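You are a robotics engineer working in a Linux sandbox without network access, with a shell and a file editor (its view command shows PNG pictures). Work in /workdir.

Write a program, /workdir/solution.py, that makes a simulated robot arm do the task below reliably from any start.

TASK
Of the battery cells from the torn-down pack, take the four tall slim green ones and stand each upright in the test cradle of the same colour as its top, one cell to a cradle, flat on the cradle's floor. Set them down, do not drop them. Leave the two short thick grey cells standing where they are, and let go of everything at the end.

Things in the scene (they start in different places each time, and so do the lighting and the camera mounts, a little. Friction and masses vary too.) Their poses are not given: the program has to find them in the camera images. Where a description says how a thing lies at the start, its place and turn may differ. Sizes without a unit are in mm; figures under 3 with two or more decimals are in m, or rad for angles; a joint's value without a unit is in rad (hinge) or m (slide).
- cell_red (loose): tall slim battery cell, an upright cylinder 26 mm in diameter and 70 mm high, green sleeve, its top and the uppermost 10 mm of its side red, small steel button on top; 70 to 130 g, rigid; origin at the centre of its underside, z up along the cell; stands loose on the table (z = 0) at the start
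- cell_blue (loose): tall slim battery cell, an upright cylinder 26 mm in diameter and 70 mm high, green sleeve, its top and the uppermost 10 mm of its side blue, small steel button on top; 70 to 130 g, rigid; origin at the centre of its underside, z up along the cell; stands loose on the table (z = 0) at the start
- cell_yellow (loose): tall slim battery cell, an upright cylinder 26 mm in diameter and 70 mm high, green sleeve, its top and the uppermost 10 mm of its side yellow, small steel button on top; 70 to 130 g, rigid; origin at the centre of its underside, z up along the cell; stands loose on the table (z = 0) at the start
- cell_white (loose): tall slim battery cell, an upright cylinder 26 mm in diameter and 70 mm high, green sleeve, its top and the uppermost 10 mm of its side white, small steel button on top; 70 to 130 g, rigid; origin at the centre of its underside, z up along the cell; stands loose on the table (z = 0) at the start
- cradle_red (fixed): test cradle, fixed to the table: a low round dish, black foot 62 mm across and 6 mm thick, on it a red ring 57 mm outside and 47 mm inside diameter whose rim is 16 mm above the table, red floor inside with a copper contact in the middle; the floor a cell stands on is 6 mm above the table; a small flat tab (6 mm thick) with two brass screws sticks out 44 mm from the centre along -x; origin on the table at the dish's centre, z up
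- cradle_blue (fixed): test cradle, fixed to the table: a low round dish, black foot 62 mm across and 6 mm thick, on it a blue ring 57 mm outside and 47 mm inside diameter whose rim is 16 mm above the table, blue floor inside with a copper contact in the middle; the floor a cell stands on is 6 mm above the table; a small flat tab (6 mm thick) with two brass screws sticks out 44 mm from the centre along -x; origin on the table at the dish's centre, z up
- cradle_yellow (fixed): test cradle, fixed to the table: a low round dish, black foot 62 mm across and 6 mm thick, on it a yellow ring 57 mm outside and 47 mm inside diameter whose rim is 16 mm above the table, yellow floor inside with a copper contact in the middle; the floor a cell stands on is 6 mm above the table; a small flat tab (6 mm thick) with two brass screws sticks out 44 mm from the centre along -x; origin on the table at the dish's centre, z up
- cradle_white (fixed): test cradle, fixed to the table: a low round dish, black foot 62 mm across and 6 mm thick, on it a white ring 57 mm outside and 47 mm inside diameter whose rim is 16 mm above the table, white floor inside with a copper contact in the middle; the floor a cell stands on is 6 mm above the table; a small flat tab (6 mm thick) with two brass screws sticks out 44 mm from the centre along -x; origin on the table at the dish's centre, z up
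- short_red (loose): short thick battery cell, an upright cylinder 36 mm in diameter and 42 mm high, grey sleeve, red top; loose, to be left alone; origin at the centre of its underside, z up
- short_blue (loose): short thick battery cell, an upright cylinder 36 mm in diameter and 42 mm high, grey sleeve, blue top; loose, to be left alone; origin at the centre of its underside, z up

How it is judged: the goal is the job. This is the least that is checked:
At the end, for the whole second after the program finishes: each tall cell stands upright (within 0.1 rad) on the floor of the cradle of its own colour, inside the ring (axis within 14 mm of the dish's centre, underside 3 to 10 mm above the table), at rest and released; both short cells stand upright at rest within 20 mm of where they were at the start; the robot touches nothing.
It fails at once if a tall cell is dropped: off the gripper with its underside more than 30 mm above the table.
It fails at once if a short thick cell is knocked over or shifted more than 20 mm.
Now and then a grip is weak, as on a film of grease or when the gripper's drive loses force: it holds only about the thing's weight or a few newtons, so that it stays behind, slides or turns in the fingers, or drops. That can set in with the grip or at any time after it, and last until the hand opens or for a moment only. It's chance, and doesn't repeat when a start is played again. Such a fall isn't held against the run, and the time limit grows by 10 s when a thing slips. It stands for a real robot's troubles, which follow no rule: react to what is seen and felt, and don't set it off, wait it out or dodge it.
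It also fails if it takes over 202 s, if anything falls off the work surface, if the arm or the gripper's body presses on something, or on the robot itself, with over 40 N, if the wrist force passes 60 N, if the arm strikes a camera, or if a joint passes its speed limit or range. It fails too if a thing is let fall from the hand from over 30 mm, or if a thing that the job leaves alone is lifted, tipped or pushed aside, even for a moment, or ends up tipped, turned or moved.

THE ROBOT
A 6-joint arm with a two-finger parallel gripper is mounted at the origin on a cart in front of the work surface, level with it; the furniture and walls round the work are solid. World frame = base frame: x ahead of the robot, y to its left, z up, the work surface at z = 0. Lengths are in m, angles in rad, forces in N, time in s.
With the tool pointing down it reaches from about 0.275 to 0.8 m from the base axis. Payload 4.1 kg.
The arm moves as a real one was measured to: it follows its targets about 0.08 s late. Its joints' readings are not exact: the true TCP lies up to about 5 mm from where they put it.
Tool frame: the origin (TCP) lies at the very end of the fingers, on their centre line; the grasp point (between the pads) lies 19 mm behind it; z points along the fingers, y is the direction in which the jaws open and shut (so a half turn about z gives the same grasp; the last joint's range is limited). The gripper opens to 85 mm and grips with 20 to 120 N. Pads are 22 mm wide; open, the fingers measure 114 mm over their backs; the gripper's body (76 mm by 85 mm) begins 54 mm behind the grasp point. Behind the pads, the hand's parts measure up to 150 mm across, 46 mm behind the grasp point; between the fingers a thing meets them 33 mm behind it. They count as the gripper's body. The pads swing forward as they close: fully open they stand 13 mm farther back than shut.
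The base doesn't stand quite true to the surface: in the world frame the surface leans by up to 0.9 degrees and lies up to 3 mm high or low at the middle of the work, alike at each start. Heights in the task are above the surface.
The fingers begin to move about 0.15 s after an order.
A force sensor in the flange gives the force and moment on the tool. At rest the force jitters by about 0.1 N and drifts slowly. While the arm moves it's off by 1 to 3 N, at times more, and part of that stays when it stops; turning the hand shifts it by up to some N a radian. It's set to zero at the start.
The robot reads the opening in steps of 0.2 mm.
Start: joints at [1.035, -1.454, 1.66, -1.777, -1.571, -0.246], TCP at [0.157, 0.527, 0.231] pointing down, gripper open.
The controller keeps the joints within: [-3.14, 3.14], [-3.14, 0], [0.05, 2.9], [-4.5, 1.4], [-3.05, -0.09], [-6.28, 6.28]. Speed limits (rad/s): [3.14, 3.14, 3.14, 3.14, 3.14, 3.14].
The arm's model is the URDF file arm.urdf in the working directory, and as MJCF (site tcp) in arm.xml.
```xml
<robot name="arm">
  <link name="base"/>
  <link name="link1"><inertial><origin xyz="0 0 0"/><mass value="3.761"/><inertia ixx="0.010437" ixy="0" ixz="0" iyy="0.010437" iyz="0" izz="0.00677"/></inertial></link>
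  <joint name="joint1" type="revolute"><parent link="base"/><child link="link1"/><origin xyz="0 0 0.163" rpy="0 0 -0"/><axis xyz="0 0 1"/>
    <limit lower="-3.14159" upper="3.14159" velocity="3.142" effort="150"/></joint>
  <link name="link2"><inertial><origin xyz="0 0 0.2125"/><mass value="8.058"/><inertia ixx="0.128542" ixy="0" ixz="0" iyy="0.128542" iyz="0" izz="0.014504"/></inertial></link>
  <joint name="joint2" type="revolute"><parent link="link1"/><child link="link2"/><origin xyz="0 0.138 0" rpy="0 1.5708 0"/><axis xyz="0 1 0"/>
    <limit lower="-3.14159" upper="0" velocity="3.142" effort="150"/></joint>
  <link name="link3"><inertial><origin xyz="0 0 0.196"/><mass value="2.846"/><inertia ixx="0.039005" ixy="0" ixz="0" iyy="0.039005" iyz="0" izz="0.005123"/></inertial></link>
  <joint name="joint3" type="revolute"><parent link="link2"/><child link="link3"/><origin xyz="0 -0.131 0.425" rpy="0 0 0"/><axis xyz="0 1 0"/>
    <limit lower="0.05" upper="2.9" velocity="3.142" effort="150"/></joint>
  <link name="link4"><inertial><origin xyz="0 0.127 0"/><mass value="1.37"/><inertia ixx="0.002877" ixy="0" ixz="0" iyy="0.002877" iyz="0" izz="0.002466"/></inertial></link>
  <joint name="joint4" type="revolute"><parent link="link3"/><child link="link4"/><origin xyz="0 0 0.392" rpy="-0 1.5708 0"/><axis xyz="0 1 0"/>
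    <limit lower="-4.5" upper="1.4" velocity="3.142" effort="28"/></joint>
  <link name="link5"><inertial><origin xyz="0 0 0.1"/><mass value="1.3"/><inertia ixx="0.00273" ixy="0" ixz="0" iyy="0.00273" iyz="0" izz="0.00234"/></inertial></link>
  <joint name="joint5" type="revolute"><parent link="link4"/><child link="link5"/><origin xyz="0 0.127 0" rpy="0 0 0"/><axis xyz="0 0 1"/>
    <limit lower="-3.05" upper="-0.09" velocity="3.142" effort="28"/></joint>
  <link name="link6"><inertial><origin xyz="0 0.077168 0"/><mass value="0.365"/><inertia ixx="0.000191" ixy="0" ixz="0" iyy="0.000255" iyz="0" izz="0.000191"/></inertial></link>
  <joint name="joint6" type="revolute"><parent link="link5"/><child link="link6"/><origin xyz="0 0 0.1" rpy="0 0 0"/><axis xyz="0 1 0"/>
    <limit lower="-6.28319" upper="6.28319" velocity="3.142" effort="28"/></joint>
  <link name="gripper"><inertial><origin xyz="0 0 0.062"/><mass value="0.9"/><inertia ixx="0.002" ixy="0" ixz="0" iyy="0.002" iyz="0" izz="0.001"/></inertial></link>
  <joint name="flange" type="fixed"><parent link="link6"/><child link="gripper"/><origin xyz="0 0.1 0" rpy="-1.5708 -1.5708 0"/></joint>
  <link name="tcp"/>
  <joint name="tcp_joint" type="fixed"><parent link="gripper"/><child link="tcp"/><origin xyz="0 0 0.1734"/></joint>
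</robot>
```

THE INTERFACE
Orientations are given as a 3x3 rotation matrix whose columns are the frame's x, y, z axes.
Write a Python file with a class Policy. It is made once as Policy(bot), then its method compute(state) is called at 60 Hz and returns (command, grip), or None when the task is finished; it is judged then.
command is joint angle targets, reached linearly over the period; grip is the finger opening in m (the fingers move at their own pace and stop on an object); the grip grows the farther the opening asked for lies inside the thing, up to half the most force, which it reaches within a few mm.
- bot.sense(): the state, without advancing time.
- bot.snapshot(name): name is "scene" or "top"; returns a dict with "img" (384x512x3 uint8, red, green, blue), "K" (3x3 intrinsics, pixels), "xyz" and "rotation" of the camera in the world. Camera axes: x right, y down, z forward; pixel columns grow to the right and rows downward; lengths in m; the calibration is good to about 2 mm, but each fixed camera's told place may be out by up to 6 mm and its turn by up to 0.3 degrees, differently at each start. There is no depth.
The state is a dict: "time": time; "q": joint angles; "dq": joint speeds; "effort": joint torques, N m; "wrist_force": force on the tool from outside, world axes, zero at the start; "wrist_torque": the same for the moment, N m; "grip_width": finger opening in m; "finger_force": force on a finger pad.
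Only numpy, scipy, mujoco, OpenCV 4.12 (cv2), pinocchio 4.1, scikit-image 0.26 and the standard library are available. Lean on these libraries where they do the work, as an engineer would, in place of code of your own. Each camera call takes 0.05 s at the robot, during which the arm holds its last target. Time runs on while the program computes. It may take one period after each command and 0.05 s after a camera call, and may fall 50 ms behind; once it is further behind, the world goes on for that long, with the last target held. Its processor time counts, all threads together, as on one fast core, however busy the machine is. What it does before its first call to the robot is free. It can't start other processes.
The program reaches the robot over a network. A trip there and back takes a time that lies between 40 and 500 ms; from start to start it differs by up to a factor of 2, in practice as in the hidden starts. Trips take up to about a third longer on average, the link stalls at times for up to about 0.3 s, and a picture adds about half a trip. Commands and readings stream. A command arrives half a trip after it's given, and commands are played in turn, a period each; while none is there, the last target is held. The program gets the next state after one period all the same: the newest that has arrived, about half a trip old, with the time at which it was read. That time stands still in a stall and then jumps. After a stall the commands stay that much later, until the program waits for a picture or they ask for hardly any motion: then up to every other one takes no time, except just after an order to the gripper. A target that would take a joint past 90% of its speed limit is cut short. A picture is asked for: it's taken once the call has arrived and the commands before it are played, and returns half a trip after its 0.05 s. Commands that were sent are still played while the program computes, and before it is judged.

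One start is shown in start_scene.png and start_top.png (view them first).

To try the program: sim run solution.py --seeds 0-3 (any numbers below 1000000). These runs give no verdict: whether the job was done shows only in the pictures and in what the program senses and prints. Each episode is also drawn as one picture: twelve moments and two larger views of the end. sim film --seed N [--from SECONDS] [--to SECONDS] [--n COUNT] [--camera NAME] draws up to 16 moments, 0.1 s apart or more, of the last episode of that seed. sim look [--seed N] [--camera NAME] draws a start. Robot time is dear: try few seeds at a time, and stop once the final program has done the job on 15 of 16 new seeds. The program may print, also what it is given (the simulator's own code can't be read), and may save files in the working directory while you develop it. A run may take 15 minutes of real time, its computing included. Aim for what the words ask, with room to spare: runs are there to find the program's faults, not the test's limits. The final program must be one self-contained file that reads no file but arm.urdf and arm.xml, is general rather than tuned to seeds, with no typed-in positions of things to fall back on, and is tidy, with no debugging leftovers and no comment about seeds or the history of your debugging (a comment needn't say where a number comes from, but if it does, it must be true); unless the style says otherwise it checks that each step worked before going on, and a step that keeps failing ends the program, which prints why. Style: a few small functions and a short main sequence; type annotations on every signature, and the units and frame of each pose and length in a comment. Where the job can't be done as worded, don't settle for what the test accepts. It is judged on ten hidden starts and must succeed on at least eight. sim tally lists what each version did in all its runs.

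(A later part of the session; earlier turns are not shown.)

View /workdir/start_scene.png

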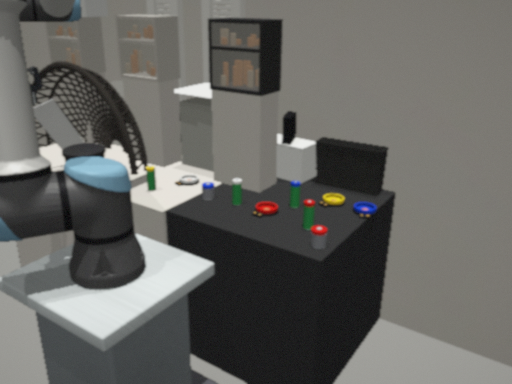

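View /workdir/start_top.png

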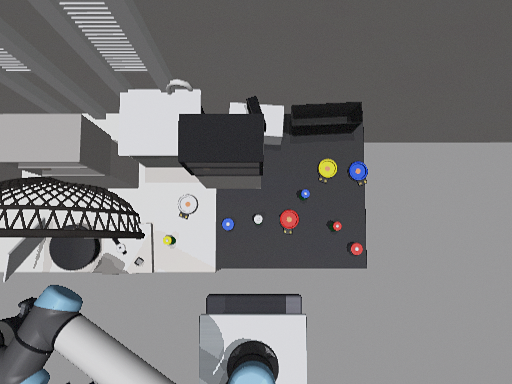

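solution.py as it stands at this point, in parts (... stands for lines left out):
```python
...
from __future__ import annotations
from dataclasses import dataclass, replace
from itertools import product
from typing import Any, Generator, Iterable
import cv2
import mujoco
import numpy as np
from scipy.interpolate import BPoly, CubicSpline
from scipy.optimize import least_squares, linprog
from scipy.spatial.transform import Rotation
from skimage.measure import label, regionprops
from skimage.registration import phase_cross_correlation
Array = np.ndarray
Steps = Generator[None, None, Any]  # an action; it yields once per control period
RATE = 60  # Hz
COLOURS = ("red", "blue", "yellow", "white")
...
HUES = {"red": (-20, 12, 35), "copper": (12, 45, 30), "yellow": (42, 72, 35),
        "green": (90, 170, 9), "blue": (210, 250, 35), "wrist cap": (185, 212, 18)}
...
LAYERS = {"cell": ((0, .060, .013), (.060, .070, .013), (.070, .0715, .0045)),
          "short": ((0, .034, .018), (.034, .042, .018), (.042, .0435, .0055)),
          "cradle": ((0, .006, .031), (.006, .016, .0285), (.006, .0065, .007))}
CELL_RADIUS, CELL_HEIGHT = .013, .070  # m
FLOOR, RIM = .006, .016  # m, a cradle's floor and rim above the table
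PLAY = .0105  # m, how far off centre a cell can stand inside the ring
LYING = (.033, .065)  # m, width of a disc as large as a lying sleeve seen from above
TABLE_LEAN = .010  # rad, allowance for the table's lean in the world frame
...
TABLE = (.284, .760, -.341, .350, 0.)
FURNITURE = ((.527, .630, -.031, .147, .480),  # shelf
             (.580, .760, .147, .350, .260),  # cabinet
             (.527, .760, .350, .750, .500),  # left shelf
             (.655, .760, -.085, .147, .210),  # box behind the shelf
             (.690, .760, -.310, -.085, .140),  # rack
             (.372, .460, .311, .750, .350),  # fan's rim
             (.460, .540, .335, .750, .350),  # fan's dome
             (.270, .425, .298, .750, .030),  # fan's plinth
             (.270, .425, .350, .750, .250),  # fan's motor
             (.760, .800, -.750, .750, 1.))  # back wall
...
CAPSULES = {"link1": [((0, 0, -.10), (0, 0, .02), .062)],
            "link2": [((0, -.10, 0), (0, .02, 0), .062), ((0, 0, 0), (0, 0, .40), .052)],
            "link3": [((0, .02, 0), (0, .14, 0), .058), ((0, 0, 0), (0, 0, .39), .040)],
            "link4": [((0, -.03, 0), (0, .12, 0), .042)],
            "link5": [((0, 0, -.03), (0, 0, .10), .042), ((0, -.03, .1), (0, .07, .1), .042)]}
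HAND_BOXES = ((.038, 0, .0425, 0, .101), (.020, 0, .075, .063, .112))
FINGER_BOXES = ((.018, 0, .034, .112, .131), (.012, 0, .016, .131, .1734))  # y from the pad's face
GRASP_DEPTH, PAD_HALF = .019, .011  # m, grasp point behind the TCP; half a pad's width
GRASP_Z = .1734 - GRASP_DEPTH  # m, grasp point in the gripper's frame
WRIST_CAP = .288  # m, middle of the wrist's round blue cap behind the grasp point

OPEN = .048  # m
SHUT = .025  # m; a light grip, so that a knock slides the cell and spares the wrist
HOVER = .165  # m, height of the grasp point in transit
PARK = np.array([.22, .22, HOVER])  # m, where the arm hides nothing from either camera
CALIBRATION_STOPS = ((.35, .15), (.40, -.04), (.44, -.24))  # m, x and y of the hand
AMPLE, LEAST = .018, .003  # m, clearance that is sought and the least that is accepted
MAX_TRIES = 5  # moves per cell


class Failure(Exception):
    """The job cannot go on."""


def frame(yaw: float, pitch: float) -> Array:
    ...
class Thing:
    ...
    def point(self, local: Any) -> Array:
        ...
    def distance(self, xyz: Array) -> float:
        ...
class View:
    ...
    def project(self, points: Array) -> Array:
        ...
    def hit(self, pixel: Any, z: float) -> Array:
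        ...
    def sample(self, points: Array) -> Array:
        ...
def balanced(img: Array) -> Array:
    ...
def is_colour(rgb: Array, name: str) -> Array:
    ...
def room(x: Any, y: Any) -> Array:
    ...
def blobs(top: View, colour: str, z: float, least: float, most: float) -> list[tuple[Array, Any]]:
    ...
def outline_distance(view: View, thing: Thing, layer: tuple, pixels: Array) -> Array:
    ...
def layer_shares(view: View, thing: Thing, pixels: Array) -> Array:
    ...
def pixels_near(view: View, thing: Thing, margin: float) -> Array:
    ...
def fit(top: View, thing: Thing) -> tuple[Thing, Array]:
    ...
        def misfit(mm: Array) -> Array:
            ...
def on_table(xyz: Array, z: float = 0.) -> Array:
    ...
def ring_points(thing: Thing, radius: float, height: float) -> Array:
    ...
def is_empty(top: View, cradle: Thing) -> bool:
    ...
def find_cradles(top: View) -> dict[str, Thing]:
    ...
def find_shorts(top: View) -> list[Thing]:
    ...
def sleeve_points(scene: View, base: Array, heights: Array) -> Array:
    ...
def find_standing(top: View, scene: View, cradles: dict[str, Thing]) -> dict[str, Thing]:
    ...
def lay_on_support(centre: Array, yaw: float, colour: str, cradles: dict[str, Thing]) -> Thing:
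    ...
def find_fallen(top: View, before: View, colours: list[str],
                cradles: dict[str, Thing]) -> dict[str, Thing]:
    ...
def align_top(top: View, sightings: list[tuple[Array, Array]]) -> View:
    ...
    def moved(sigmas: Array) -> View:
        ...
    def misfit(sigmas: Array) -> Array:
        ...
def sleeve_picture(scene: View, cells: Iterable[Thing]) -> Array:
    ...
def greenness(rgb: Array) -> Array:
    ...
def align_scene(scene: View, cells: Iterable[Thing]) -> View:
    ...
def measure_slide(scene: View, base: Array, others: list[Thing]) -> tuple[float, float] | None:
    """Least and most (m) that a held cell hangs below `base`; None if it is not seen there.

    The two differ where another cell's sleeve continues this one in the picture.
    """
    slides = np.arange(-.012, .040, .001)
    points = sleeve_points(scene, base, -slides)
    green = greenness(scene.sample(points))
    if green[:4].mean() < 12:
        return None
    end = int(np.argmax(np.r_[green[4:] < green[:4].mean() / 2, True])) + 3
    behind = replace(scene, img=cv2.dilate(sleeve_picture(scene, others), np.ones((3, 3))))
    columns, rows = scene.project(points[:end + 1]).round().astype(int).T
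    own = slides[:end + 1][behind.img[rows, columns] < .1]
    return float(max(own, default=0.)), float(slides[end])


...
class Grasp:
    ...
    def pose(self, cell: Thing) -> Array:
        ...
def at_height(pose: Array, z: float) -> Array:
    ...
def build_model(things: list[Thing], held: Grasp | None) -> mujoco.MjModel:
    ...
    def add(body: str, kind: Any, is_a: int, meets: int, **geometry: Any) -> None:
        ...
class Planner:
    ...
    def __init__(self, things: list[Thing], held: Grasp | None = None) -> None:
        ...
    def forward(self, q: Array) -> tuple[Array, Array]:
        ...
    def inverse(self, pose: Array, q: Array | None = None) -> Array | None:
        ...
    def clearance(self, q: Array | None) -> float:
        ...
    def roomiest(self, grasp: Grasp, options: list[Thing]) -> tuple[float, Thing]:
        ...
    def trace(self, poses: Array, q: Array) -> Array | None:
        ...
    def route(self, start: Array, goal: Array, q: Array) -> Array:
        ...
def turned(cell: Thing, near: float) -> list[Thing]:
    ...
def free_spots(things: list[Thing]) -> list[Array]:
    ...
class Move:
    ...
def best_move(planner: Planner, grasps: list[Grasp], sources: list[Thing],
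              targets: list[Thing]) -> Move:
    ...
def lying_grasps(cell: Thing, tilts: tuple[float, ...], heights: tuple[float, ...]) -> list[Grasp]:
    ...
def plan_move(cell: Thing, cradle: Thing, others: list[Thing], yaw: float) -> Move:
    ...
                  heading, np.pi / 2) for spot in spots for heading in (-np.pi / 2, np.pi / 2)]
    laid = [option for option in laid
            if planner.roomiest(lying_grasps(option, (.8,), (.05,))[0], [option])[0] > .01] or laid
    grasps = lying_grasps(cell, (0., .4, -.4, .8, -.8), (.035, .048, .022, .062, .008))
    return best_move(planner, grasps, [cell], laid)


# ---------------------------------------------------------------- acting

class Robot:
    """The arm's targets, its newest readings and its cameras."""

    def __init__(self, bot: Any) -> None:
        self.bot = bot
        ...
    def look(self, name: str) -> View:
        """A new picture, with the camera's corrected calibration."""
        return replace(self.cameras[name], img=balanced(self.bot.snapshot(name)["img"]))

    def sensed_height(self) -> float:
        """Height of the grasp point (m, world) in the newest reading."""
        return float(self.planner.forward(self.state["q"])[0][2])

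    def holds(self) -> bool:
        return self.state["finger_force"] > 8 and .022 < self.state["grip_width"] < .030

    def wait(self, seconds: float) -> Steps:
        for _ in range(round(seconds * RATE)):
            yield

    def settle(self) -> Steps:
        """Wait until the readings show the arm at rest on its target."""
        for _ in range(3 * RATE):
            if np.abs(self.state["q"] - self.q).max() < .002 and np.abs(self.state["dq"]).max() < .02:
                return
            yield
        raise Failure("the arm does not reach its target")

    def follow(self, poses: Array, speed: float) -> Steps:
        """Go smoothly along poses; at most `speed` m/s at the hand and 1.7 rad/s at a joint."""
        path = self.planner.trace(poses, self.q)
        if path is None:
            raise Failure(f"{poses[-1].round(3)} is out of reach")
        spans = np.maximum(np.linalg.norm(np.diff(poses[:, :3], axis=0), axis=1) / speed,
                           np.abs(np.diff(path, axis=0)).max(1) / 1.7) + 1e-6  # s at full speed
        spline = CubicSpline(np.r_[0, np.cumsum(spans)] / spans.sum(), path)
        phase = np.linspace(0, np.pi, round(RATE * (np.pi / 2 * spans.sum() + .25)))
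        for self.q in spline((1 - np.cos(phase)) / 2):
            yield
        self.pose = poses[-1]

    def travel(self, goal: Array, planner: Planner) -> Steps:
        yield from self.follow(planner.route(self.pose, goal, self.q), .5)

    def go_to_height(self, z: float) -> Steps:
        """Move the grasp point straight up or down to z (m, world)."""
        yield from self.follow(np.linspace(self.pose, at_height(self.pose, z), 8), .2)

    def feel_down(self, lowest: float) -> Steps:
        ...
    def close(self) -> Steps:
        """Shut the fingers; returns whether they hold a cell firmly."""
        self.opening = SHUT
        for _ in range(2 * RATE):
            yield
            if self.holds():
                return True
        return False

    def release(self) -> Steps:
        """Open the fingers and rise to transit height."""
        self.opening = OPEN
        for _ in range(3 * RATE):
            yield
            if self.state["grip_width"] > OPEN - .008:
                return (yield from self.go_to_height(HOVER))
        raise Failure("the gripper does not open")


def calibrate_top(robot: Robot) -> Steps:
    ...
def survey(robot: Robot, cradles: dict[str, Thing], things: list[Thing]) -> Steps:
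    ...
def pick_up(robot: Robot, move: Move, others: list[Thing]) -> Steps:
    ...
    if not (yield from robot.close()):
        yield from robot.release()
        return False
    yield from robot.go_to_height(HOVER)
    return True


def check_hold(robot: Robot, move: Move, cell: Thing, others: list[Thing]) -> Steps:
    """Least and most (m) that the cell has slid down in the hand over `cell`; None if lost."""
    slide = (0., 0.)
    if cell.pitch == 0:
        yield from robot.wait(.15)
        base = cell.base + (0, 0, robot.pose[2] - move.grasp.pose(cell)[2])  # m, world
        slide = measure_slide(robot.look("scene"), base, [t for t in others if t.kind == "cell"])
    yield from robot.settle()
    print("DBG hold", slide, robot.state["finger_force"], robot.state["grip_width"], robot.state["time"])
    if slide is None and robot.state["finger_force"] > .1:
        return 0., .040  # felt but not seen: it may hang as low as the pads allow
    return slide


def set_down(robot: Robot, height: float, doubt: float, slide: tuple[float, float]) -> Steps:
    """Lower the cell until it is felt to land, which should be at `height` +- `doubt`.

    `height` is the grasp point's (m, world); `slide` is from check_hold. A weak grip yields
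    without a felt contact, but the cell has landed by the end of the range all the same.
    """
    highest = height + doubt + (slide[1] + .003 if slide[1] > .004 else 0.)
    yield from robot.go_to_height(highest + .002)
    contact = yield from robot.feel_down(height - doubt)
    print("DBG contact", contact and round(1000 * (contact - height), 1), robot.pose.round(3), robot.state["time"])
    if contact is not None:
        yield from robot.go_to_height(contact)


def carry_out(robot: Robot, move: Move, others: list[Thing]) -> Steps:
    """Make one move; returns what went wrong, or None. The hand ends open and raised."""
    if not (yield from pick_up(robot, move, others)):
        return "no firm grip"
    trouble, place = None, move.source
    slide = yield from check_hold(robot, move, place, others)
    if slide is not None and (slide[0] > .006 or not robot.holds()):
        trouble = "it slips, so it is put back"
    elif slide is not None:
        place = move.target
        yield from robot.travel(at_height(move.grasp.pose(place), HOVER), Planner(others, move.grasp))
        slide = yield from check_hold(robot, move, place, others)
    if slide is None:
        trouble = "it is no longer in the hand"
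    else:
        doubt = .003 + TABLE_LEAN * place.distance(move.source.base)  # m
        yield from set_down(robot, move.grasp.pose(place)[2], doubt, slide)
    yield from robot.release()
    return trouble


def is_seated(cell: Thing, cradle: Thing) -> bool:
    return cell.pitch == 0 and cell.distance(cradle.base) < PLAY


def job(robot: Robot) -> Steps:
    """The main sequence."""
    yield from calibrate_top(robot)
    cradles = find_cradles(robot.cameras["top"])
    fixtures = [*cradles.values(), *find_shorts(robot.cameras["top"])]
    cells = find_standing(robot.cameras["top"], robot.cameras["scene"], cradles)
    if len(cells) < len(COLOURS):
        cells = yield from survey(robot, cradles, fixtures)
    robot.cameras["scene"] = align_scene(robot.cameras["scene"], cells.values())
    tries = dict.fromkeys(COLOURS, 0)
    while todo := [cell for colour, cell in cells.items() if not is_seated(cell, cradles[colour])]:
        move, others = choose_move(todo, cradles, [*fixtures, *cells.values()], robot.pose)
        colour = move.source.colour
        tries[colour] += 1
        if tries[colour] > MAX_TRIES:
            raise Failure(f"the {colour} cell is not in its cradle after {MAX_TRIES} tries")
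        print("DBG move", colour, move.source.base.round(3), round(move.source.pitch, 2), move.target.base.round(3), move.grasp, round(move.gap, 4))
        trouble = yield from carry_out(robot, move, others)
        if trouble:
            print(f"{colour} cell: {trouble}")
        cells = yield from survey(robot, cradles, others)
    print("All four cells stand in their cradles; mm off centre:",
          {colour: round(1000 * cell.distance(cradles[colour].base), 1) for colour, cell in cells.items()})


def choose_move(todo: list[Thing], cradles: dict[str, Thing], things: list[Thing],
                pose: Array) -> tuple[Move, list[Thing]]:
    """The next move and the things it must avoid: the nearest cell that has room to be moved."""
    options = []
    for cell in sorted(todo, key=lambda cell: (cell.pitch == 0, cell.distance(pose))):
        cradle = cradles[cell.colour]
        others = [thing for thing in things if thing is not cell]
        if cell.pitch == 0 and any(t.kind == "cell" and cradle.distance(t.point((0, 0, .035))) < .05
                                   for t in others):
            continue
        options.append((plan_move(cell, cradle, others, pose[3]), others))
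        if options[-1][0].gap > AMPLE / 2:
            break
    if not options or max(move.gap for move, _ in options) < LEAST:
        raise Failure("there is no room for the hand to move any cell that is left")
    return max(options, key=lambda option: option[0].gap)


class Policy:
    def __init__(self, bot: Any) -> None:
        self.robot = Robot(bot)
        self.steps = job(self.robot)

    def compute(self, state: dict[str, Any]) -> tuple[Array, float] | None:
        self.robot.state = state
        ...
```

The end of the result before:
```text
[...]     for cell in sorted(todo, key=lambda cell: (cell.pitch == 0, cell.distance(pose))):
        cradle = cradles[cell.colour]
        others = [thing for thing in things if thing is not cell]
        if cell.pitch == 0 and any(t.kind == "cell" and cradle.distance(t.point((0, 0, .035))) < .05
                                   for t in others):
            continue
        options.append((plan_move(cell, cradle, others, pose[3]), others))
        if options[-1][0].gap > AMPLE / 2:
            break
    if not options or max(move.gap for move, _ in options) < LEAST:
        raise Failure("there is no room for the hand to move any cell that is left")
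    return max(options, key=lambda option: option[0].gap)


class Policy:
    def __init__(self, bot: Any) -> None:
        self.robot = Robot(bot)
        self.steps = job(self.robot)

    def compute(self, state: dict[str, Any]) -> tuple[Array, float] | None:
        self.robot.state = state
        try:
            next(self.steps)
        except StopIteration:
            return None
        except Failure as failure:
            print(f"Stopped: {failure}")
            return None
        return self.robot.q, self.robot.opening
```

```bash
cd /workdir; python - <<'E'
s=open('solution.py').read()
def rep(a,b):
    global s
    assert s.count(a)==1,(s.count(a),a); s=s.replace(a,b)
a=s.index("def check_hold(")
s=s[:a]+'''def check_hold(robot: Robot, move: Move, cell: Thing, others: list[Thing]) -> Steps:
    """Least and most (m) that the cell has slid down in the hand, which hovers over `cell`.

    Returns None if the cell is neither seen nor felt.
    """
    slide = (0., 0.)
    if cell.pitch == 0:
        yield from robot.wait(.15)
        base = cell.base + (0, 0, robot.pose[2] - move.grasp.pose(cell)[2])  # m, world
        slide = measure_slide(robot.look("scene"), base, [t for t in others if t.kind == "cell"])
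    yield from robot.settle()
    return (0., MOST_SLIDE) if slide is None and robot.feels_cell() else slide


def set_down(robot: Robot, height: float, doubt: float, slide: float) -> Steps:
    """Lower the cell until it is felt to land; returns False if it is lost on the way.

    It should land with the grasp point at `height` (m, world), give or take `doubt` (m), or up
    to `slide` (m) higher. A weak grip yields with no felt contact, but the cell has landed by
    the end of that range all the same.
    """
    start = height + doubt + .002 + (slide + .003 if slide > .004 else 0.)
    yield from robot.go_to_height(max(start, height + MOST_SLIDE + .004))
    yield from robot.settle()
    if not robot.feels_cell():  # any lower, shut fingers would strike a cell that stands there
        return False
    yield from robot.go_to_height(start)
    contact = yield from robot.feel_down(height - doubt)
    if contact is not None:
        yield from robot.go_to_height(contact)
    return True


def carry_out(robot: Robot, move: Move, others: list[Thing]) -> Steps:
    """Make one move; returns what went wrong, or None. The hand ends open and raised."""
    if not (yield from pick_up(robot, move, others)):
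        return "no firm grip"
    trouble, place = None, move.source
    slide = yield from check_hold(robot, move, place, others)
    if slide and (slide[0] > .006 or not robot.holds()):
        trouble = "it slips, so it is put back"
    elif slide:
        place = move.target
        above = at_height(move.grasp.pose(place), HOVER)
        yield from robot.travel(above, Planner(others, move.grasp))
        slide = yield from check_hold(robot, move, place, others)
    doubt = (.008 if move.source.pitch else .003) + TABLE_LEAN * place.distance(move.source.base)
    if not (slide and (yield from set_down(robot, move.grasp.pose(place)[2], doubt, slide[1]))):
        trouble = "it is no longer in the hand"
    yield from robot.release()
    return trouble


def is_seated(cell: Thing, cradle: Thing) -> bool:
    return cell.pitch == 0 and cell.distance(cradle.base) < PLAY


def job(robot: Robot) -> Steps:
    """The main sequence."""
    yield from calibrate_top(robot)
    cradles = find_cradles(robot.cameras["top"])
    fixtures = [*cradles.values(), *find_shorts(robot.cameras["top"])]
    cells = yield from survey(robot, cradles, fixtures)
    robot.cameras["scene"] = align_scene(robot.cameras["scene"], cells.values())
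    tries = dict.fromkeys(COLOURS, 0)
    while todo := [cell for cell in cells.values() if not is_seated(cell, cradles[cell.colour])]:
        move, others = choose_move(todo, cradles, [*fixtures, *cells.values()], robot.pose)
        colour = move.source.colour
        tries[colour] += 1
        if tries[colour] > MAX_TRIES:
            raise Failure(f"the {colour} cell is not in its cradle after {MAX_TRIES} tries")
        trouble = yield from carry_out(robot, move, others)
        print(f"{colour} cell: {trouble or 'set down'}")
        cells = yield from survey(robot, cradles, others)
    offsets = [f"{c} {1000 * cells[c].distance(cradles[c].base):.1f}" for c in COLOURS]
    print("All four cells stand in their cradles; mm off centre:", ", ".join(offsets))


class Policy:
    def __init__(self, bot: Any) -> None:
        self.robot = Robot(bot)
        self.steps = job(self.robot)

    def compute(self, state: dict[str, Any]) -> tuple[Array, float] | None:
        """Joint targets (rad) and finger opening (m), or None when the job has ended."""
        self.robot.state = state
        try:
            next(self.steps)
        except StopIteration:
            return None
        except Failure as failure:
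            print(f"Stopped: {failure}")
            return None
        return self.robot.q, self.robot.opening
'''
rep('''# ---------------------------------------------------------------- acting''','''def choose_move(todo: list[Thing], cradles: dict[str, Thing], things: list[Thing],
                pose: Array) -> tuple[Move, list[Thing]]:
    """The next move and the things it must avoid: fallen cells first, then the nearest."""
    options = []
    for cell in sorted(todo, key=lambda cell: (cell.pitch == 0, cell.distance(pose))):
        cradle = cradles[cell.colour]
        others = [thing for thing in things if thing is not cell]
        covered = any(cradle.distance(other.point((0, 0, CELL_HEIGHT / 2))) < .05
                      for other in todo if other is not cell)
        if cell.pitch == 0 and covered:
            continue
        options.append((plan_move(cell, cradle, others, pose[3]), others))
        if options[-1][0].gap > AMPLE / 2:
            break
    if not options or max(move.gap for move, _ in options) < LEAST:
        raise Failure("there is no room for the hand to move any cell that is left")
    return max(options, key=lambda option: option[0].gap)


# ---------------------------------------------------------------- acting''')
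rep('''    def holds(self) -> bool:
''','''    def feels_cell(self) -> bool:
        """Whether anything presses on the pads, however weakly."""
        return self.state["finger_force"] > .1

    def holds(self) -> bool:
        """Whether the fingers are firmly shut on something as thick as a tall cell."""
''')
rep('''        for _ in range(3 * RATE):
            if np.abs(self.state["q"] - self.q).max() < .002 and np.abs(self.state["dq"]).max() < .02:
''','''        for _ in range(PATIENCE * RATE):
            if abs(self.state["q"] - self.q).max() < .002 and abs(self.state["dq"]).max() < .02:
''')
rep("range(2 * RATE)","range(PATIENCE * RATE)"); rep("range(3 * RATE)","range(PATIENCE * RATE)")
rep("MAX_TRIES = 5  # moves per cell","MOST_SLIDE = .040  # m that a cell can slide down before it leaves the pads\nPATIENCE = 4  # s to wait for the arm or the fingers to answer\nMAX_TRIES = 5  # moves per cell")
rep("np.arange(-.012, .040, .001)","np.arange(-.012, MOST_SLIDE, .001)  # m")
rep('''        for self.q in spline((1 - np.cos(phase)) / 2):
''','''        for q in spline((1 - np.cos(phase)) / 2):
            self.q = q
''')
rep('''    def travel(self, goal: Array, planner: Planner) -> Steps:
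''','''    def travel(self, goal: Array, planner: Planner) -> Steps:
        """Go to a pose at transit height, round what the planner knows of."""
''')
open('solution.py','w').write(s)
E
awk 'length>100{print FILENAME":"FNR": "$0}' solution.py; sed -n '1,/^# -* acting/p' solution.py
```

```text
solution.py:410:         widths = (side * y0, side * y1) if not finger else (side * CELL_RADIUS, side * (OPEN / 2 + y1))
solution.py:545:     return [Grasp(tilt - cell.pitch, bite - GRASP_DEPTH * np.cos(tilt) - PAD_HALF * abs(np.sin(tilt)),
"""Stand the four tall battery cells in the test cradles of their colours.

The top camera is first aligned with the arm. Then, until every cell is seen in its cradle:
look, plan one move clear of everything, grip, carry, feel for the floor, let go.

Units are m, rad, N and s. Positions are in the world (base) frame unless stated otherwise.
A "pose" of the hand is [x, y, z, yaw, tilt]: the grasp point, the heading about world z, and
the lean from the vertical towards that heading. The jaws' axis always stays level.
"""
from __future__ import annotations

from dataclasses import dataclass, replace
from itertools import product
from typing import Any, Generator, Iterable

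import cv2
import mujoco
import numpy as np
from scipy.interpolate import BPoly, CubicSpline
from scipy.optimize import least_squares, linprog
from scipy.spatial.transform import Rotation
from skimage.measure import label, regionprops
from skimage.registration import phase_cross_correlation

Array = np.ndarray
Steps = Generator[None, None, Any]  # an action; it yields once per control period

RATE = 60  # Hz
COLOURS = ("red", "blue", "yellow", "white")
# Hue from, hue to (degrees) and least chroma (of 255). Glare leaves the sleeves very pale.
HUES = {"red": (-20, 12, 35), "copper": (12, 45, 30), "yellow": (42, 72, 35),
        "green": (90, 170, 9), "blue": (210, 250, 35), "wrist cap": (185, 212, 18)}

# Things as coloured layers (from, to, radius), m along the thing's own axis, lowest first.
LAYERS = {"cell": ((0, .060, .013), (.060, .070, .013), (.070, .0715, .0045)),
          "short": ((0, .034, .018), (.034, .042, .018), (.042, .0435, .0055)),
          "cradle": ((0, .006, .031), (.006, .016, .0285), (.006, .0065, .007))}
CELL_RADIUS, CELL_HEIGHT = .013, .070  # m
FLOOR, RIM = .006, .016  # m, a cradle's floor and rim above the table
PLAY = .0105  # m, how far off centre a cell can stand inside the ring
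LYING = (.033, .065)  # m, width of a disc as large as a lying sleeve seen from above
TABLE_LEAN = .010  # rad, allowance for the table's lean in the world frame

# The fixed furniture, measured from the camera pictures: (x0, x1, y0, y1, top), m, world.
TABLE = (.284, .760, -.341, .350, 0.)
FURNITURE = ((.527, .630, -.031, .147, .480),  # shelf
             (.580, .760, .147, .350, .260),  # cabinet
             (.527, .760, .350, .750, .500),  # left shelf
             (.655, .760, -.085, .147, .210),  # box behind the shelf
             (.690, .760, -.310, -.085, .140),  # rack
             (.372, .460, .311, .750, .350),  # fan's rim
             (.460, .540, .335, .750, .350),  # fan's dome
             (.270, .425, .298, .750, .030),  # fan's plinth
             (.270, .425, .350, .750, .250),  # fan's motor
             (.760, .800, -.750, .750, 1.))  # back wall

# Envelopes, m, in each link's frame: capsules (from, to, radius), and for the gripper
# boxes (half x, y from, y to, z from, z to), mirrored in y.
CAPSULES = {"link1": [((0, 0, -.10), (0, 0, .02), .062)],
            "link2": [((0, -.10, 0), (0, .02, 0), .062), ((0, 0, 0), (0, 0, .40), .052)],
            "link3": [((0, .02, 0), (0, .14, 0), .058), ((0, 0, 0), (0, 0, .39), .040)],
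            "link4": [((0, -.03, 0), (0, .12, 0), .042)],
            "link5": [((0, 0, -.03), (0, 0, .10), .042), ((0, -.03, .1), (0, .07, .1), .042)]}
HAND_BOXES = ((.038, 0, .0425, 0, .101), (.020, 0, .075, .063, .112))
FINGER_BOXES = ((.018, 0, .034, .112, .131), (.012, 0, .016, .131, .1734))  # y from the pad's face
GRASP_DEPTH, PAD_HALF = .019, .011  # m, grasp point behind the TCP; half a pad's width
GRASP_Z = .1734 - GRASP_DEPTH  # m, grasp point in the gripper's frame
WRIST_CAP = .288  # m, middle of the wrist's round blue cap behind the grasp point

OPEN = .048  # m
SHUT = .025  # m; a light grip, so that a knock slides the cell and spares the wrist
HOVER = .165  # m, height of the grasp point in transit
PARK = np.array([.22, .22, HOVER])  # m, where the arm hides nothing from either camera
CALIBRATION_STOPS = ((.35, .15), (.40, -.04), (.44, -.24))  # m, x and y of the hand
AMPLE, LEAST = .018, .003  # m, clearance that is sought and the least that is accepted
MOST_SLIDE = .040  # m that a cell can slide down before it leaves the pads
PATIENCE = 4  # s to wait for the arm or the fingers to answer
MAX_TRIES = 5  # moves per cell


class Failure(Exception):
    """The job cannot go on."""


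def frame(yaw: float, pitch: float) -> Array:
    """World orientation whose z axis leans by `pitch` towards the heading `yaw`."""
    return Rotation.from_euler("ZY", (yaw, pitch)).as_matrix()


@dataclass(frozen=True, eq=False)
class Thing:
    kind: str  # a key of LAYERS
    colour: str
    base: Array  # m, world, centre of the underside
    yaw: float = 0.  # rad, heading towards which the top leans
    pitch: float = 0.  # rad, 0 when upright

    def point(self, local: Any) -> Array:
        """World position of points given in the thing's frame, m."""
        return self.base + np.asarray(local) @ frame(self.yaw, self.pitch).T

    def distance(self, xyz: Array) -> float:
        """Level distance from the base to a world position, m."""
        return float(np.linalg.norm(self.base[:2] - xyz[:2]))


# ---------------------------------------------------------------- seeing

@dataclass(frozen=True)
class View:
    img: Array  # RGB
    K: Array  # intrinsics, pixels
    xyz: Array  # m, world
    rotation: Array  # camera axes in the world

    def project(self, points: Array) -> Array:
        """Pixels (column, row) of world points."""
        rays = (points - self.xyz) @ self.rotation @ self.K.T
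        return rays[..., :2] / rays[..., 2:]

    def hit(self, pixel: Any, z: float) -> Array:
        """World point at height z (m) that is seen at a pixel (column, row)."""
        ray = self.rotation @ np.linalg.solve(self.K, [*pixel, 1.])
        return self.xyz + ray * (z - self.xyz[2]) / ray[2]

    def sample(self, points: Array) -> Array:
        """RGB seen where world points project."""
        where = self.project(points).reshape(1, -1, 2).astype(np.float32)
        return cv2.remap(self.img, where, None, cv2.INTER_LINEAR).reshape(points.shape)


def balanced(img: Array) -> Array:
    """A picture as float RGB, rid of the light's tint; the room is mostly grey."""
    pixels = np.float32(img[::4, ::4]).reshape(-1, 3) + 1
    return np.float32(img) / np.median(pixels / pixels.mean(1, keepdims=True), 0)


def is_colour(rgb: Array, name: str) -> Array:
    hsv = cv2.cvtColor(np.float32(rgb).reshape(-1, 1, 3), cv2.COLOR_RGB2HSV)
    hue, saturation, value = np.moveaxis(hsv.reshape(rgb.shape), -1, 0)
    if name == "white":
        return (saturation < .2) & (value > 110)
    low, high, least = HUES[name]
    return ((hue - low) % 360 < high - low) & (saturation * value > least) & (saturation > .06)


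def room(x: Any, y: Any) -> Array:
    """Distance (m) from world positions to the nearest furniture or open edge of the table."""
    gaps = [np.hypot(x - np.clip(x, x0, x1), y - np.clip(y, y0, y1))
            for x0, x1, y0, y1, _ in FURNITURE]
    return np.min([*gaps, x - TABLE[0], TABLE[1] - x, y - TABLE[2], TABLE[3] - y], 0)


def blobs(top: View, colour: str, z: float, least: float, most: float) -> list[tuple[Array, Any]]:
    """World centres and regions of patches over the table, `least` to `most` m across at z."""
    found = []
    scale = (top.xyz[2] - z) / top.K[0, 0]  # m per pixel
    for region in regionprops(label(is_colour(top.img, colour))):
        if region.area > 2 and least < 2 * scale * np.sqrt(region.area_filled / np.pi) < most:
            centre = top.hit(region.centroid[::-1], z)
            if room(*centre[:2]) > 0:
                found.append((centre, region))
    return found


def outline_distance(view: View, thing: Thing, layer: tuple, pixels: Array) -> Array:
    """How far pixels lie outside a layer's outline, in pixels; negative inside."""
    turn = np.linspace(0, 2 * np.pi, 20, endpoint=False)
    ring = layer[2] * np.c_[np.cos(turn), np.sin(turn), 0 * turn]
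    rims = view.project(thing.point(np.r_[ring + (0, 0, layer[0]), ring + (0, 0, layer[1])]))
    hull = rims[cv2.convexHull(np.float32(rims), returnPoints=False)[:, 0]]
    normals = (np.roll(hull, -1, 0) - hull)[:, ::-1] * (1, -1)
    normals /= np.linalg.norm(normals, axis=1, keepdims=True)
    return (pixels @ normals.T - (hull * normals).sum(1)).max(-1)


def layer_shares(view: View, thing: Thing, pixels: Array) -> Array:
    """Share of each pixel taken by the background (column 0) and by each layer."""
    shares = np.ones((len(pixels), 1))
    for layer in LAYERS[thing.kind]:
        cover = np.clip(.5 - outline_distance(view, thing, layer, pixels) / 1.2, 0, 1)[:, None]
        shares = np.c_[shares * (1 - cover), cover]
    return shares


def pixels_near(view: View, thing: Thing, margin: float) -> Array:
    """Pixels (column, row) on a thing or within `margin` pixels of it."""
    grid = np.mgrid[-24:25, -24:25].reshape(2, -1).T + view.project(thing.point((0, 0, .03)))
    grid = np.clip(grid.round().astype(int), 0, np.array(view.img.shape[1::-1]) - 1)
    gaps = [outline_distance(view, thing, layer, grid) for layer in LAYERS[thing.kind]]
    return grid[np.min(gaps, 0) < margin]


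def fit(top: View, thing: Thing) -> tuple[Thing, Array]:
    """Shift a thing until its layers match the picture; also returns their mean RGB."""
    for margin in (3., 2.):
        pixels = pixels_near(top, thing, margin)
        rgb = top.img[pixels[:, 1], pixels[:, 0]].astype(float)
        seen = rgb - .6 * rgb.mean(1, keepdims=True)  # less brightness, so less of the shadows

        def misfit(mm: Array) -> Array:
            moved = replace(thing, base=thing.base + np.r_[mm, 0] / 1000)
            shares = layer_shares(top, moved, pixels)
            return (shares @ np.linalg.lstsq(shares, seen, rcond=1e-3)[0] - seen).ravel()

        shift = least_squares(misfit, [.1, .1], bounds=(-8, 8), xtol=1e-2, max_nfev=12).x
        thing = replace(thing, base=thing.base + np.r_[shift, 0] / 1000)
    weights = layer_shares(top, thing, pixels)[:, 1:] ** 3
    return thing, weights.T @ rgb / (weights.sum(0)[:, None] + 1e-9)


def on_table(xyz: Array, z: float = 0.) -> Array:
    return np.array([xyz[0], xyz[1], z])


def ring_points(thing: Thing, radius: float, height: float) -> Array:
    """World points on a circle round a thing's axis; radius and height in m."""
    turn = np.linspace(0, 2 * np.pi, 24, endpoint=False)
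    return thing.point(np.c_[radius * np.cos(turn), radius * np.sin(turn), 0 * turn + height])


def is_empty(top: View, cradle: Thing) -> bool:
    """Whether a cradle's copper contact is in view."""
    return is_colour(top.sample(ring_points(cradle, .003, FLOOR)), "copper").mean() > .6


def find_cradles(top: View) -> dict[str, Thing]:
    """Each empty cradle: its colour all round a copper contact."""
    contacts = blobs(top, "copper", FLOOR, .007, .022)
    cradles = {}
    for colour in COLOURS:
        seeds = [Thing("cradle", colour, on_table(centre))
                 for centre, _ in blobs(top, colour, FLOOR, .050, .066) + contacts]
        scores = [is_colour(top.sample(ring_points(seed, .016, FLOOR)), colour).mean()
                  * (1. if is_empty(top, seed) else .8) for seed in seeds]
        if max(scores, default=0) < .75:
            raise Failure(f"the {colour} cradle is not seen")
        cradles[colour] = fit(top, seeds[int(np.argmax(scores))])[0]
    return cradles


def find_shorts(top: View) -> list[Thing]:
    shorts = [Thing("short", colour, on_table(centre)) for colour in ("red", "blue")
              for centre, _ in blobs(top, colour, .042, .032, .044)]
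    if len(shorts) != 2:
        raise Failure(f"{len(shorts)} short cells are seen, not 2")
    return shorts


def sleeve_points(scene: View, base: Array, heights: Array) -> Array:
    """World points up the side of an upright cell that faces the camera; heights in m."""
    facing = on_table(scene.xyz - base)
    return base + CELL_RADIUS * facing / np.linalg.norm(facing) + np.outer(heights, (0, 0, 1))


def find_standing(top: View, scene: View, cradles: dict[str, Thing]) -> dict[str, Thing]:
    """Upright cells, sought at coloured tops, beside slivers of green and in the cradles."""
    seeds = [centre for colour in COLOURS for centre, _ in blobs(top, colour, .07, .022, .031)]
    for centre, _ in blobs(top, "green", .02, .007, LYING[0]):
        outward = on_table(centre - top.xyz)
        seeds.append(centre + .007 * outward / np.linalg.norm(outward))
    seeds += [on_table(c.base, FLOOR) for c in cradles.values() if not is_empty(top, c)]
    lying = [region.coords[:, ::-1] for _, region in blobs(top, "green", CELL_RADIUS, *LYING)]
    found: list[tuple[float, Thing]] = []  # with how well the two cameras show a green sleeve
    for seed in seeds:
        if (any(cell.distance(seed) < .02 for _, cell in found) or
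                any(np.hypot(*(patch - top.project(seed)).T).min() < 4 for patch in lying)):
            continue
        cradled = any(cradle.distance(seed) < .02 for cradle in cradles.values())
        cell, (sleeve, cap, _) = fit(top, Thing("cell", "", on_table(seed, FLOOR * cradled)))
        side = scene.sample(sleeve_points(scene, cell.base, np.linspace(.02, .055, 8)))
        green = is_colour(sleeve, "green") + (greenness(side) > 12).mean()
        found += [(green, replace(cell, colour=colour)) for colour in COLOURS
                  if green > .4 and is_colour(cap, colour)]
    return {cell.colour: cell for _, cell in sorted(found, key=lambda pair: pair[0])}


def lay_on_support(centre: Array, yaw: float, colour: str, cradles: dict[str, Thing]) -> Thing:
    """A fallen cell with its middle over `centre`, as low as table and cradles let it rest."""
    along, across = np.mgrid[-.033:.033:23j, -.011:.011:7j].reshape(2, -1)  # m, from the middle
    under = on_table(centre) + np.c_[along, across, 0 * along] @ frame(yaw, 0).T
    radius = np.min([np.linalg.norm(under - c.base, axis=1) for c in cradles.values()], 0)
    ground = np.select([radius < .0235, radius < .0285], [FLOOR, RIM], 0.)
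    lowest = ground + np.sqrt(CELL_RADIUS ** 2 - across ** 2)  # m, of the axis
    height, slope = linprog([1, 0], -np.c_[1 + 0 * along, along], -lowest,
                            bounds=[(0, None), (-.6, .6)]).x
    cell = Thing("cell", colour, on_table(centre, height), yaw, np.pi / 2 - np.arctan(slope))
    return replace(cell, base=cell.point((0, 0, -CELL_HEIGHT / 2)))


def find_fallen(top: View, before: View, colours: list[str],
                cradles: dict[str, Thing]) -> dict[str, Thing]:
    """Lying cells: long green patches. The top is the end where a colour has newly appeared."""
    cells = {}
    for centre, region in blobs(top, "green", CELL_RADIUS, *LYING):
        row, column = region.centroid
        ahead = top.hit((column + np.sin(region.orientation), row + np.cos(region.orientation)),
                        CELL_RADIUS) - centre
        options = []
        for colour, sign in product(colours, (1, -1)):
            heading = sign * ahead / np.linalg.norm(ahead)
            yaw = float(np.arctan2(heading[1], heading[0]))
            cell = lay_on_support(centre + .005 * heading, yaw, colour, cradles)
            middle = top.hit((column, row), cell.point((0, 0, .03))[2]) + .005 * heading
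            cell = lay_on_support(middle, yaw, colour, cradles)
            cap = cell.point(list(product([0.], np.linspace(-.009, .009, 7), (.063, .065, .067))))
            change = np.abs(top.sample(cap) - before.sample(cap)).max(1)
            options.append((np.mean(is_colour(top.sample(cap), colour) * (20 + change)), cell))
        if options:
            cell = max(options, key=lambda option: option[0])[1]
            cells[cell.colour] = cell
    return cells


def align_top(top: View, sightings: list[tuple[Array, Array]]) -> View:
    """Correct the camera's pose from (world point, pixel) pairs, within its told accuracy."""
    def moved(sigmas: Array) -> View:
        turn = Rotation.from_rotvec(.0025 * sigmas[3:]).as_matrix()
        return replace(top, xyz=top.xyz + .003 * sigmas[:3], rotation=turn @ top.rotation)

    def misfit(sigmas: Array) -> Array:
        errors = [(moved(sigmas).project(point) - pixel) / .5 for point, pixel in sightings]
        return np.concatenate([*errors, sigmas])

    return moved(least_squares(misfit, np.zeros(6)).x)


def sleeve_picture(scene: View, cells: Iterable[Thing]) -> Array:
    """How much of each pixel should be green sleeve, 0 to 1."""
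    picture = np.zeros(scene.img.shape[:2], np.float32)
    for cell in sorted(cells, key=lambda cell: -cell.distance(scene.xyz)):
        pixels = pixels_near(scene, cell, 1.)
        shares = layer_shares(scene, cell, pixels)
        where = pixels[:, 1], pixels[:, 0]
        picture[where] = picture[where] * shares[:, 0] + shares[:, 1]
    return picture


def greenness(rgb: Array) -> Array:
    return np.clip(rgb[..., 1] - np.maximum(rgb[..., 0], rgb[..., 2]), 0, None)


def align_scene(scene: View, cells: Iterable[Thing]) -> View:
    """Shift the scene camera's principal point so that the sleeves appear where they stand."""
    seen = greenness(scene.img)
    rows, columns = phase_cross_correlation(seen, sleeve_picture(scene, cells),
                                            upsample_factor=5, normalization=None)[0]
    return replace(scene, K=scene.K + [[0, 0, columns], [0, 0, rows], [0, 0, 0]])


def measure_slide(scene: View, base: Array, others: list[Thing]) -> tuple[float, float] | None:
    """Least and most (m) that a held cell hangs below `base`; None if it is not seen there.

    The two differ where another cell's sleeve continues this one in the picture.
    """
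    slides = np.arange(-.012, MOST_SLIDE, .001)  # m
    points = sleeve_points(scene, base, -slides)
    green = greenness(scene.sample(points))
    if green[:4].mean() < 12:
        return None
    end = int(np.argmax(np.r_[green[4:] < green[:4].mean() / 2, True])) + 3
    behind = replace(scene, img=cv2.dilate(sleeve_picture(scene, others), np.ones((3, 3))))
    columns, rows = scene.project(points[:end + 1]).round().astype(int).T
    own = slides[:end + 1][behind.img[rows, columns] < .1]
    return float(max(own, default=0.)), float(slides[end])


# ---------------------------------------------------------------- planning

@dataclass(frozen=True)
class Grasp:
    lean: float  # rad, the hand's tilt less the cell's pitch
    offset: float  # m, grasp point along the cell's x
    height: float  # m, grasp point along the cell's axis

    def pose(self, cell: Thing) -> Array:
        """The hand's pose when it holds the cell this way."""
        return np.r_[cell.point((self.offset, 0, self.height)), cell.yaw, cell.pitch + self.lean]


def at_height(pose: Array, z: float) -> Array:
    return np.r_[pose[:2], z, pose[3:]]


def build_model(things: list[Thing], held: Grasp | None) -> mujoco.MjModel:
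    """Arm, furniture, things and the held cell; contacts report gaps of up to AMPLE."""
    spec = mujoco.MjSpec.from_file("arm.xml")
    shape = mujoco.mjtGeom
    obstacle, table, trunk = 1, 2, 4  # collision bits

    def add(body: str, kind: Any, is_a: int, meets: int, **geometry: Any) -> None:
        spec.body(body).add_geom(type=kind, contype=is_a, conaffinity=meets,
                                 margin=AMPLE, **geometry)

    for x0, x1, y0, y1, top in (TABLE, *FURNITURE):
        add("world", shape.mjGEOM_BOX, obstacle if top else table, 0,
            pos=((x0 + x1) / 2, (y0 + y1) / 2, top - .5), size=((x1 - x0) / 2, (y1 - y0) / 2, .5))
    for thing in things:
        layers = np.array(LAYERS[thing.kind])
        add("world", shape.mjGEOM_CYLINDER, obstacle, 0, size=(layers[0, 2], 0, 0),
            fromto=thing.point([(0, 0, 0), (0, 0, layers[:, 1].max())]).ravel())
    for link, capsules in CAPSULES.items():
        for start, end, radius in capsules:
            inner = link in ("link1", "link2", "link3")
            add(link, shape.mjGEOM_CAPSULE, trunk if inner else 0, obstacle | table,
                fromto=(*start, *end), size=(radius, 0, 0))
    for side, box in product((1, -1), HAND_BOXES + FINGER_BOXES):
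        half_x, y0, y1, z0, z1 = box  # as meshes: MuJoCo's box-to-box gaps are unreliable
        finger = box in FINGER_BOXES
        widths = (side * y0, side * y1) if not finger else (side * CELL_RADIUS, side * (OPEN / 2 + y1))
        corners = np.ravel(list(product((-half_x, half_x), widths, (z0, z1))))
        add("gripper", shape.mjGEOM_MESH, 0, obstacle | trunk | (0 if finger else table),
            meshname=spec.add_mesh(name=f"{side}{box}", uservert=corners).name)
    if held:
        ends = np.array([(-held.offset, 0, z - held.height) for z in (0, CELL_HEIGHT)])
        ends = ends @ frame(0, held.lean) * (1, -1, -1) + (0, 0, GRASP_Z)  # m, gripper frame
        add("gripper", shape.mjGEOM_CYLINDER, 0, obstacle, fromto=ends.ravel(),
            size=(CELL_RADIUS, 0, 0))
    return spec.compile()


class Planner:
    """Kinematics and clearances of the arm among the furniture and the given things."""

    def __init__(self, things: list[Thing], held: Grasp | None = None) -> None:
        self.model = build_model(things, held)
        self.data = mujoco.MjData(self.model)

    def forward(self, q: Array) -> tuple[Array, Array]:
        """World position of the grasp point (m) and orientation of the tool."""
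        self.data.qpos[:] = q
        mujoco.mj_kinematics(self.model, self.data)
        rotation = self.data.site_xmat[0].reshape(3, 3).copy()
        return self.data.site_xpos[0] - GRASP_DEPTH * rotation[:, 2], rotation

    def inverse(self, pose: Array, q: Array | None = None) -> Array | None:
        """Joints for a pose, elbow up, searched from `q`; None if it is out of reach."""
        if q is None:
            swing = np.arctan2(pose[1], pose[0]) - .3
            q = np.array([swing, -1.5, 2., -2.07, -np.pi / 2, swing - pose[3]])
        goal = frame(*pose[3:]) * (1, -1, -1)
        jacobian = np.zeros((6, 6))
        for _ in range(40):
            point, rotation = self.forward(q)
            error = np.r_[pose[:3] - point, cv2.Rodrigues(goal @ rotation.T)[0][:, 0]]
            if np.abs(error).max() < 2e-5:
                low, high = self.model.jnt_range.T
                return q if np.all((q > low + .1) & (q < high - .1)) else None
            mujoco.mj_comPos(self.model, self.data)
            mujoco.mj_jac(self.model, self.data, jacobian[:3], jacobian[3:], point,
                          self.model.site_bodyid[0])
            step = np.linalg.lstsq(jacobian, error, rcond=1e-4)[0]
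            q = q + step / max(1., np.abs(step).max() / .4)
        return None

    def clearance(self, q: Array | None) -> float:
        """Smallest gap (m) between the arm and anything else, up to AMPLE."""
        if q is None:
            return -np.inf
        self.forward(q)
        mujoco.mj_collision(self.model, self.data)
        return float(self.data.contact.dist.min(initial=AMPLE))

    def roomiest(self, grasp: Grasp, options: list[Thing]) -> tuple[float, Thing]:
        """The first option with ample room for the hand, or else the one with the most."""
        best = (-np.inf, options[0])
        for option in options:
            pose = grasp.pose(option)
            gap = self.clearance(self.inverse(pose))
            if gap > best[0]:
                gap = min(gap, self.clearance(self.inverse(at_height(pose, HOVER))))
                best = max(best, (gap, option), key=lambda pair: pair[0])
            if best[0] >= AMPLE:
                break
        return best

    def trace(self, poses: Array, q: Array) -> Array | None:
        """Joints along a row of poses that starts at joints `q`."""
        path = []
        for pose in poses:
            q = self.inverse(pose, q)
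            if q is None:
                return None
            path.append(q)
        return np.array(path)

    def route(self, start: Array, goal: Array, q: Array) -> Array:
        """Poses from start to goal, drawn back from the furniture no more than is needed."""
        best = (-np.inf, np.empty(0))
        for aside, back in product((0., .08, -.08), (0., .08, .16, .28)):  # m
            controls = np.array([start, start, start, goal, goal, goal])
            controls[1:5, 0] -= np.clip(controls[1:5, 0] - .31, 0, back)
            controls[1:5, 1] -= aside
            poses = BPoly(controls[:, None], [0, 1])(np.linspace(0, 1, 41))
            path = self.trace(poses, q)
            if path is not None:
                gaps = [self.clearance(joints) for joints in path]
                if min(gaps) > min(gaps[0], gaps[-1]) - .002:
                    return poses
                best = max(best, (min(gaps), poses), key=lambda pair: pair[0])
        if best[0] < LEAST:
            raise Failure(f"no clear way to {goal.round(3)}")
        return best[1]


def turned(cell: Thing, near: float) -> list[Thing]:
    """A cell at all headings, those nearest to `near` (rad) first."""
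    yaws = sorted(np.linspace(-np.pi, np.pi, 25), key=lambda yaw: abs(yaw - near))
    return [replace(cell, yaw=yaw) for yaw in yaws]


def free_spots(things: list[Thing]) -> list[Array]:
    """The few places on the table (m, world) farthest from things, furniture and edges."""
    x, y = np.mgrid[TABLE[0]:TABLE[1]:.025, TABLE[2]:TABLE[3]:.025].reshape(2, -1)
    gaps = [room(x, y), *(np.hypot(x - t.base[0], y - t.base[1]) - .03 for t in things)]
    return [np.array([x[i], y[i], 0.]) for i in np.argsort(-np.min(gaps, 0))[:8]]


@dataclass(frozen=True)
class Move:
    grasp: Grasp
    source: Thing  # the cell as it is
    target: Thing  # the cell as it is to be
    gap: float  # m, the hand's clearance at either end


def best_move(planner: Planner, grasps: list[Grasp], sources: list[Thing],
              targets: list[Thing]) -> Move:
    """The move with the most room; later grasps have to gain some to be preferred."""
    best = Move(grasps[0], sources[0], targets[0], -np.inf)
    for grasp in grasps:
        gap, source = planner.roomiest(grasp, sources)
        if gap > best.gap + .001:
            nearest = sorted(targets, key=lambda target: abs(target.yaw - source.yaw))
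            target_gap, target = planner.roomiest(grasp, nearest)
            if min(gap, target_gap) > best.gap + .001:
                best = Move(grasp, source, target, min(gap, target_gap))
        if best.gap >= AMPLE - .001:
            break
    return best


def lying_grasps(cell: Thing, tilts: tuple[float, ...], heights: tuple[float, ...]) -> list[Grasp]:
    """Grasps of a lying cell at these tilts of the hand (rad) and places along its axis (m)."""
    return [Grasp(tilt - cell.pitch, bite - GRASP_DEPTH * np.cos(tilt) - PAD_HALF * abs(np.sin(tilt)),
                  height)  # bite: m that the pads' lowest corner reaches below the axis
            for bite, tilt, height in product((.011, .007), tilts, heights)]


def plan_move(cell: Thing, cradle: Thing, others: list[Thing], yaw: float) -> Move:
    """Into the cradle if upright; else stand it on the table, or first lay it more handily."""
    planner = Planner(others)
    if cell.pitch == 0:
        grasps = [Grasp(lean, 0., .052) for lean in (0., -.2, -.4, -.6)]
        seated = replace(cell, base=on_table(cradle.base, FLOOR))
        return best_move(planner, grasps, turned(cell, yaw), turned(seated, yaw))
    spots = free_spots(others)
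    stood = [option for spot in spots for option in turned(Thing("cell", cell.colour, spot), 0.)]
    move = best_move(planner, lying_grasps(cell, (.8, .65, .5), (.05, .06, .04)), [cell], stood)
    if move.gap >= LEAST:
        return move
    laid = [Thing("cell", cell.colour, spot + frame(heading, 0) @ (-.035, 0, CELL_RADIUS),
                  heading, np.pi / 2) for spot in spots for heading in (-np.pi / 2, np.pi / 2)]
    laid = [option for option in laid
            if planner.roomiest(lying_grasps(option, (.8,), (.05,))[0], [option])[0] > .01] or laid
    grasps = lying_grasps(cell, (0., .4, -.4, .8, -.8), (.035, .048, .022, .062, .008))
    return best_move(planner, grasps, [cell], laid)


def choose_move(todo: list[Thing], cradles: dict[str, Thing], things: list[Thing],
                pose: Array) -> tuple[Move, list[Thing]]:
    """The next move and the things it must avoid: fallen cells first, then the nearest."""
    options = []
    for cell in sorted(todo, key=lambda cell: (cell.pitch == 0, cell.distance(pose))):
        cradle = cradles[cell.colour]
        others = [thing for thing in things if thing is not cell]
        covered = any(cradle.distance(other.point((0, 0, CELL_HEIGHT / 2))) < .05
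                      for other in todo if other is not cell)
        if cell.pitch == 0 and covered:
            continue
        options.append((plan_move(cell, cradle, others, pose[3]), others))
        if options[-1][0].gap > AMPLE / 2:
            break
    if not options or max(move.gap for move, _ in options) < LEAST:
        raise Failure("there is no room for the hand to move any cell that is left")
    return max(options, key=lambda option: option[0].gap)


# ---------------------------------------------------------------- acting
```

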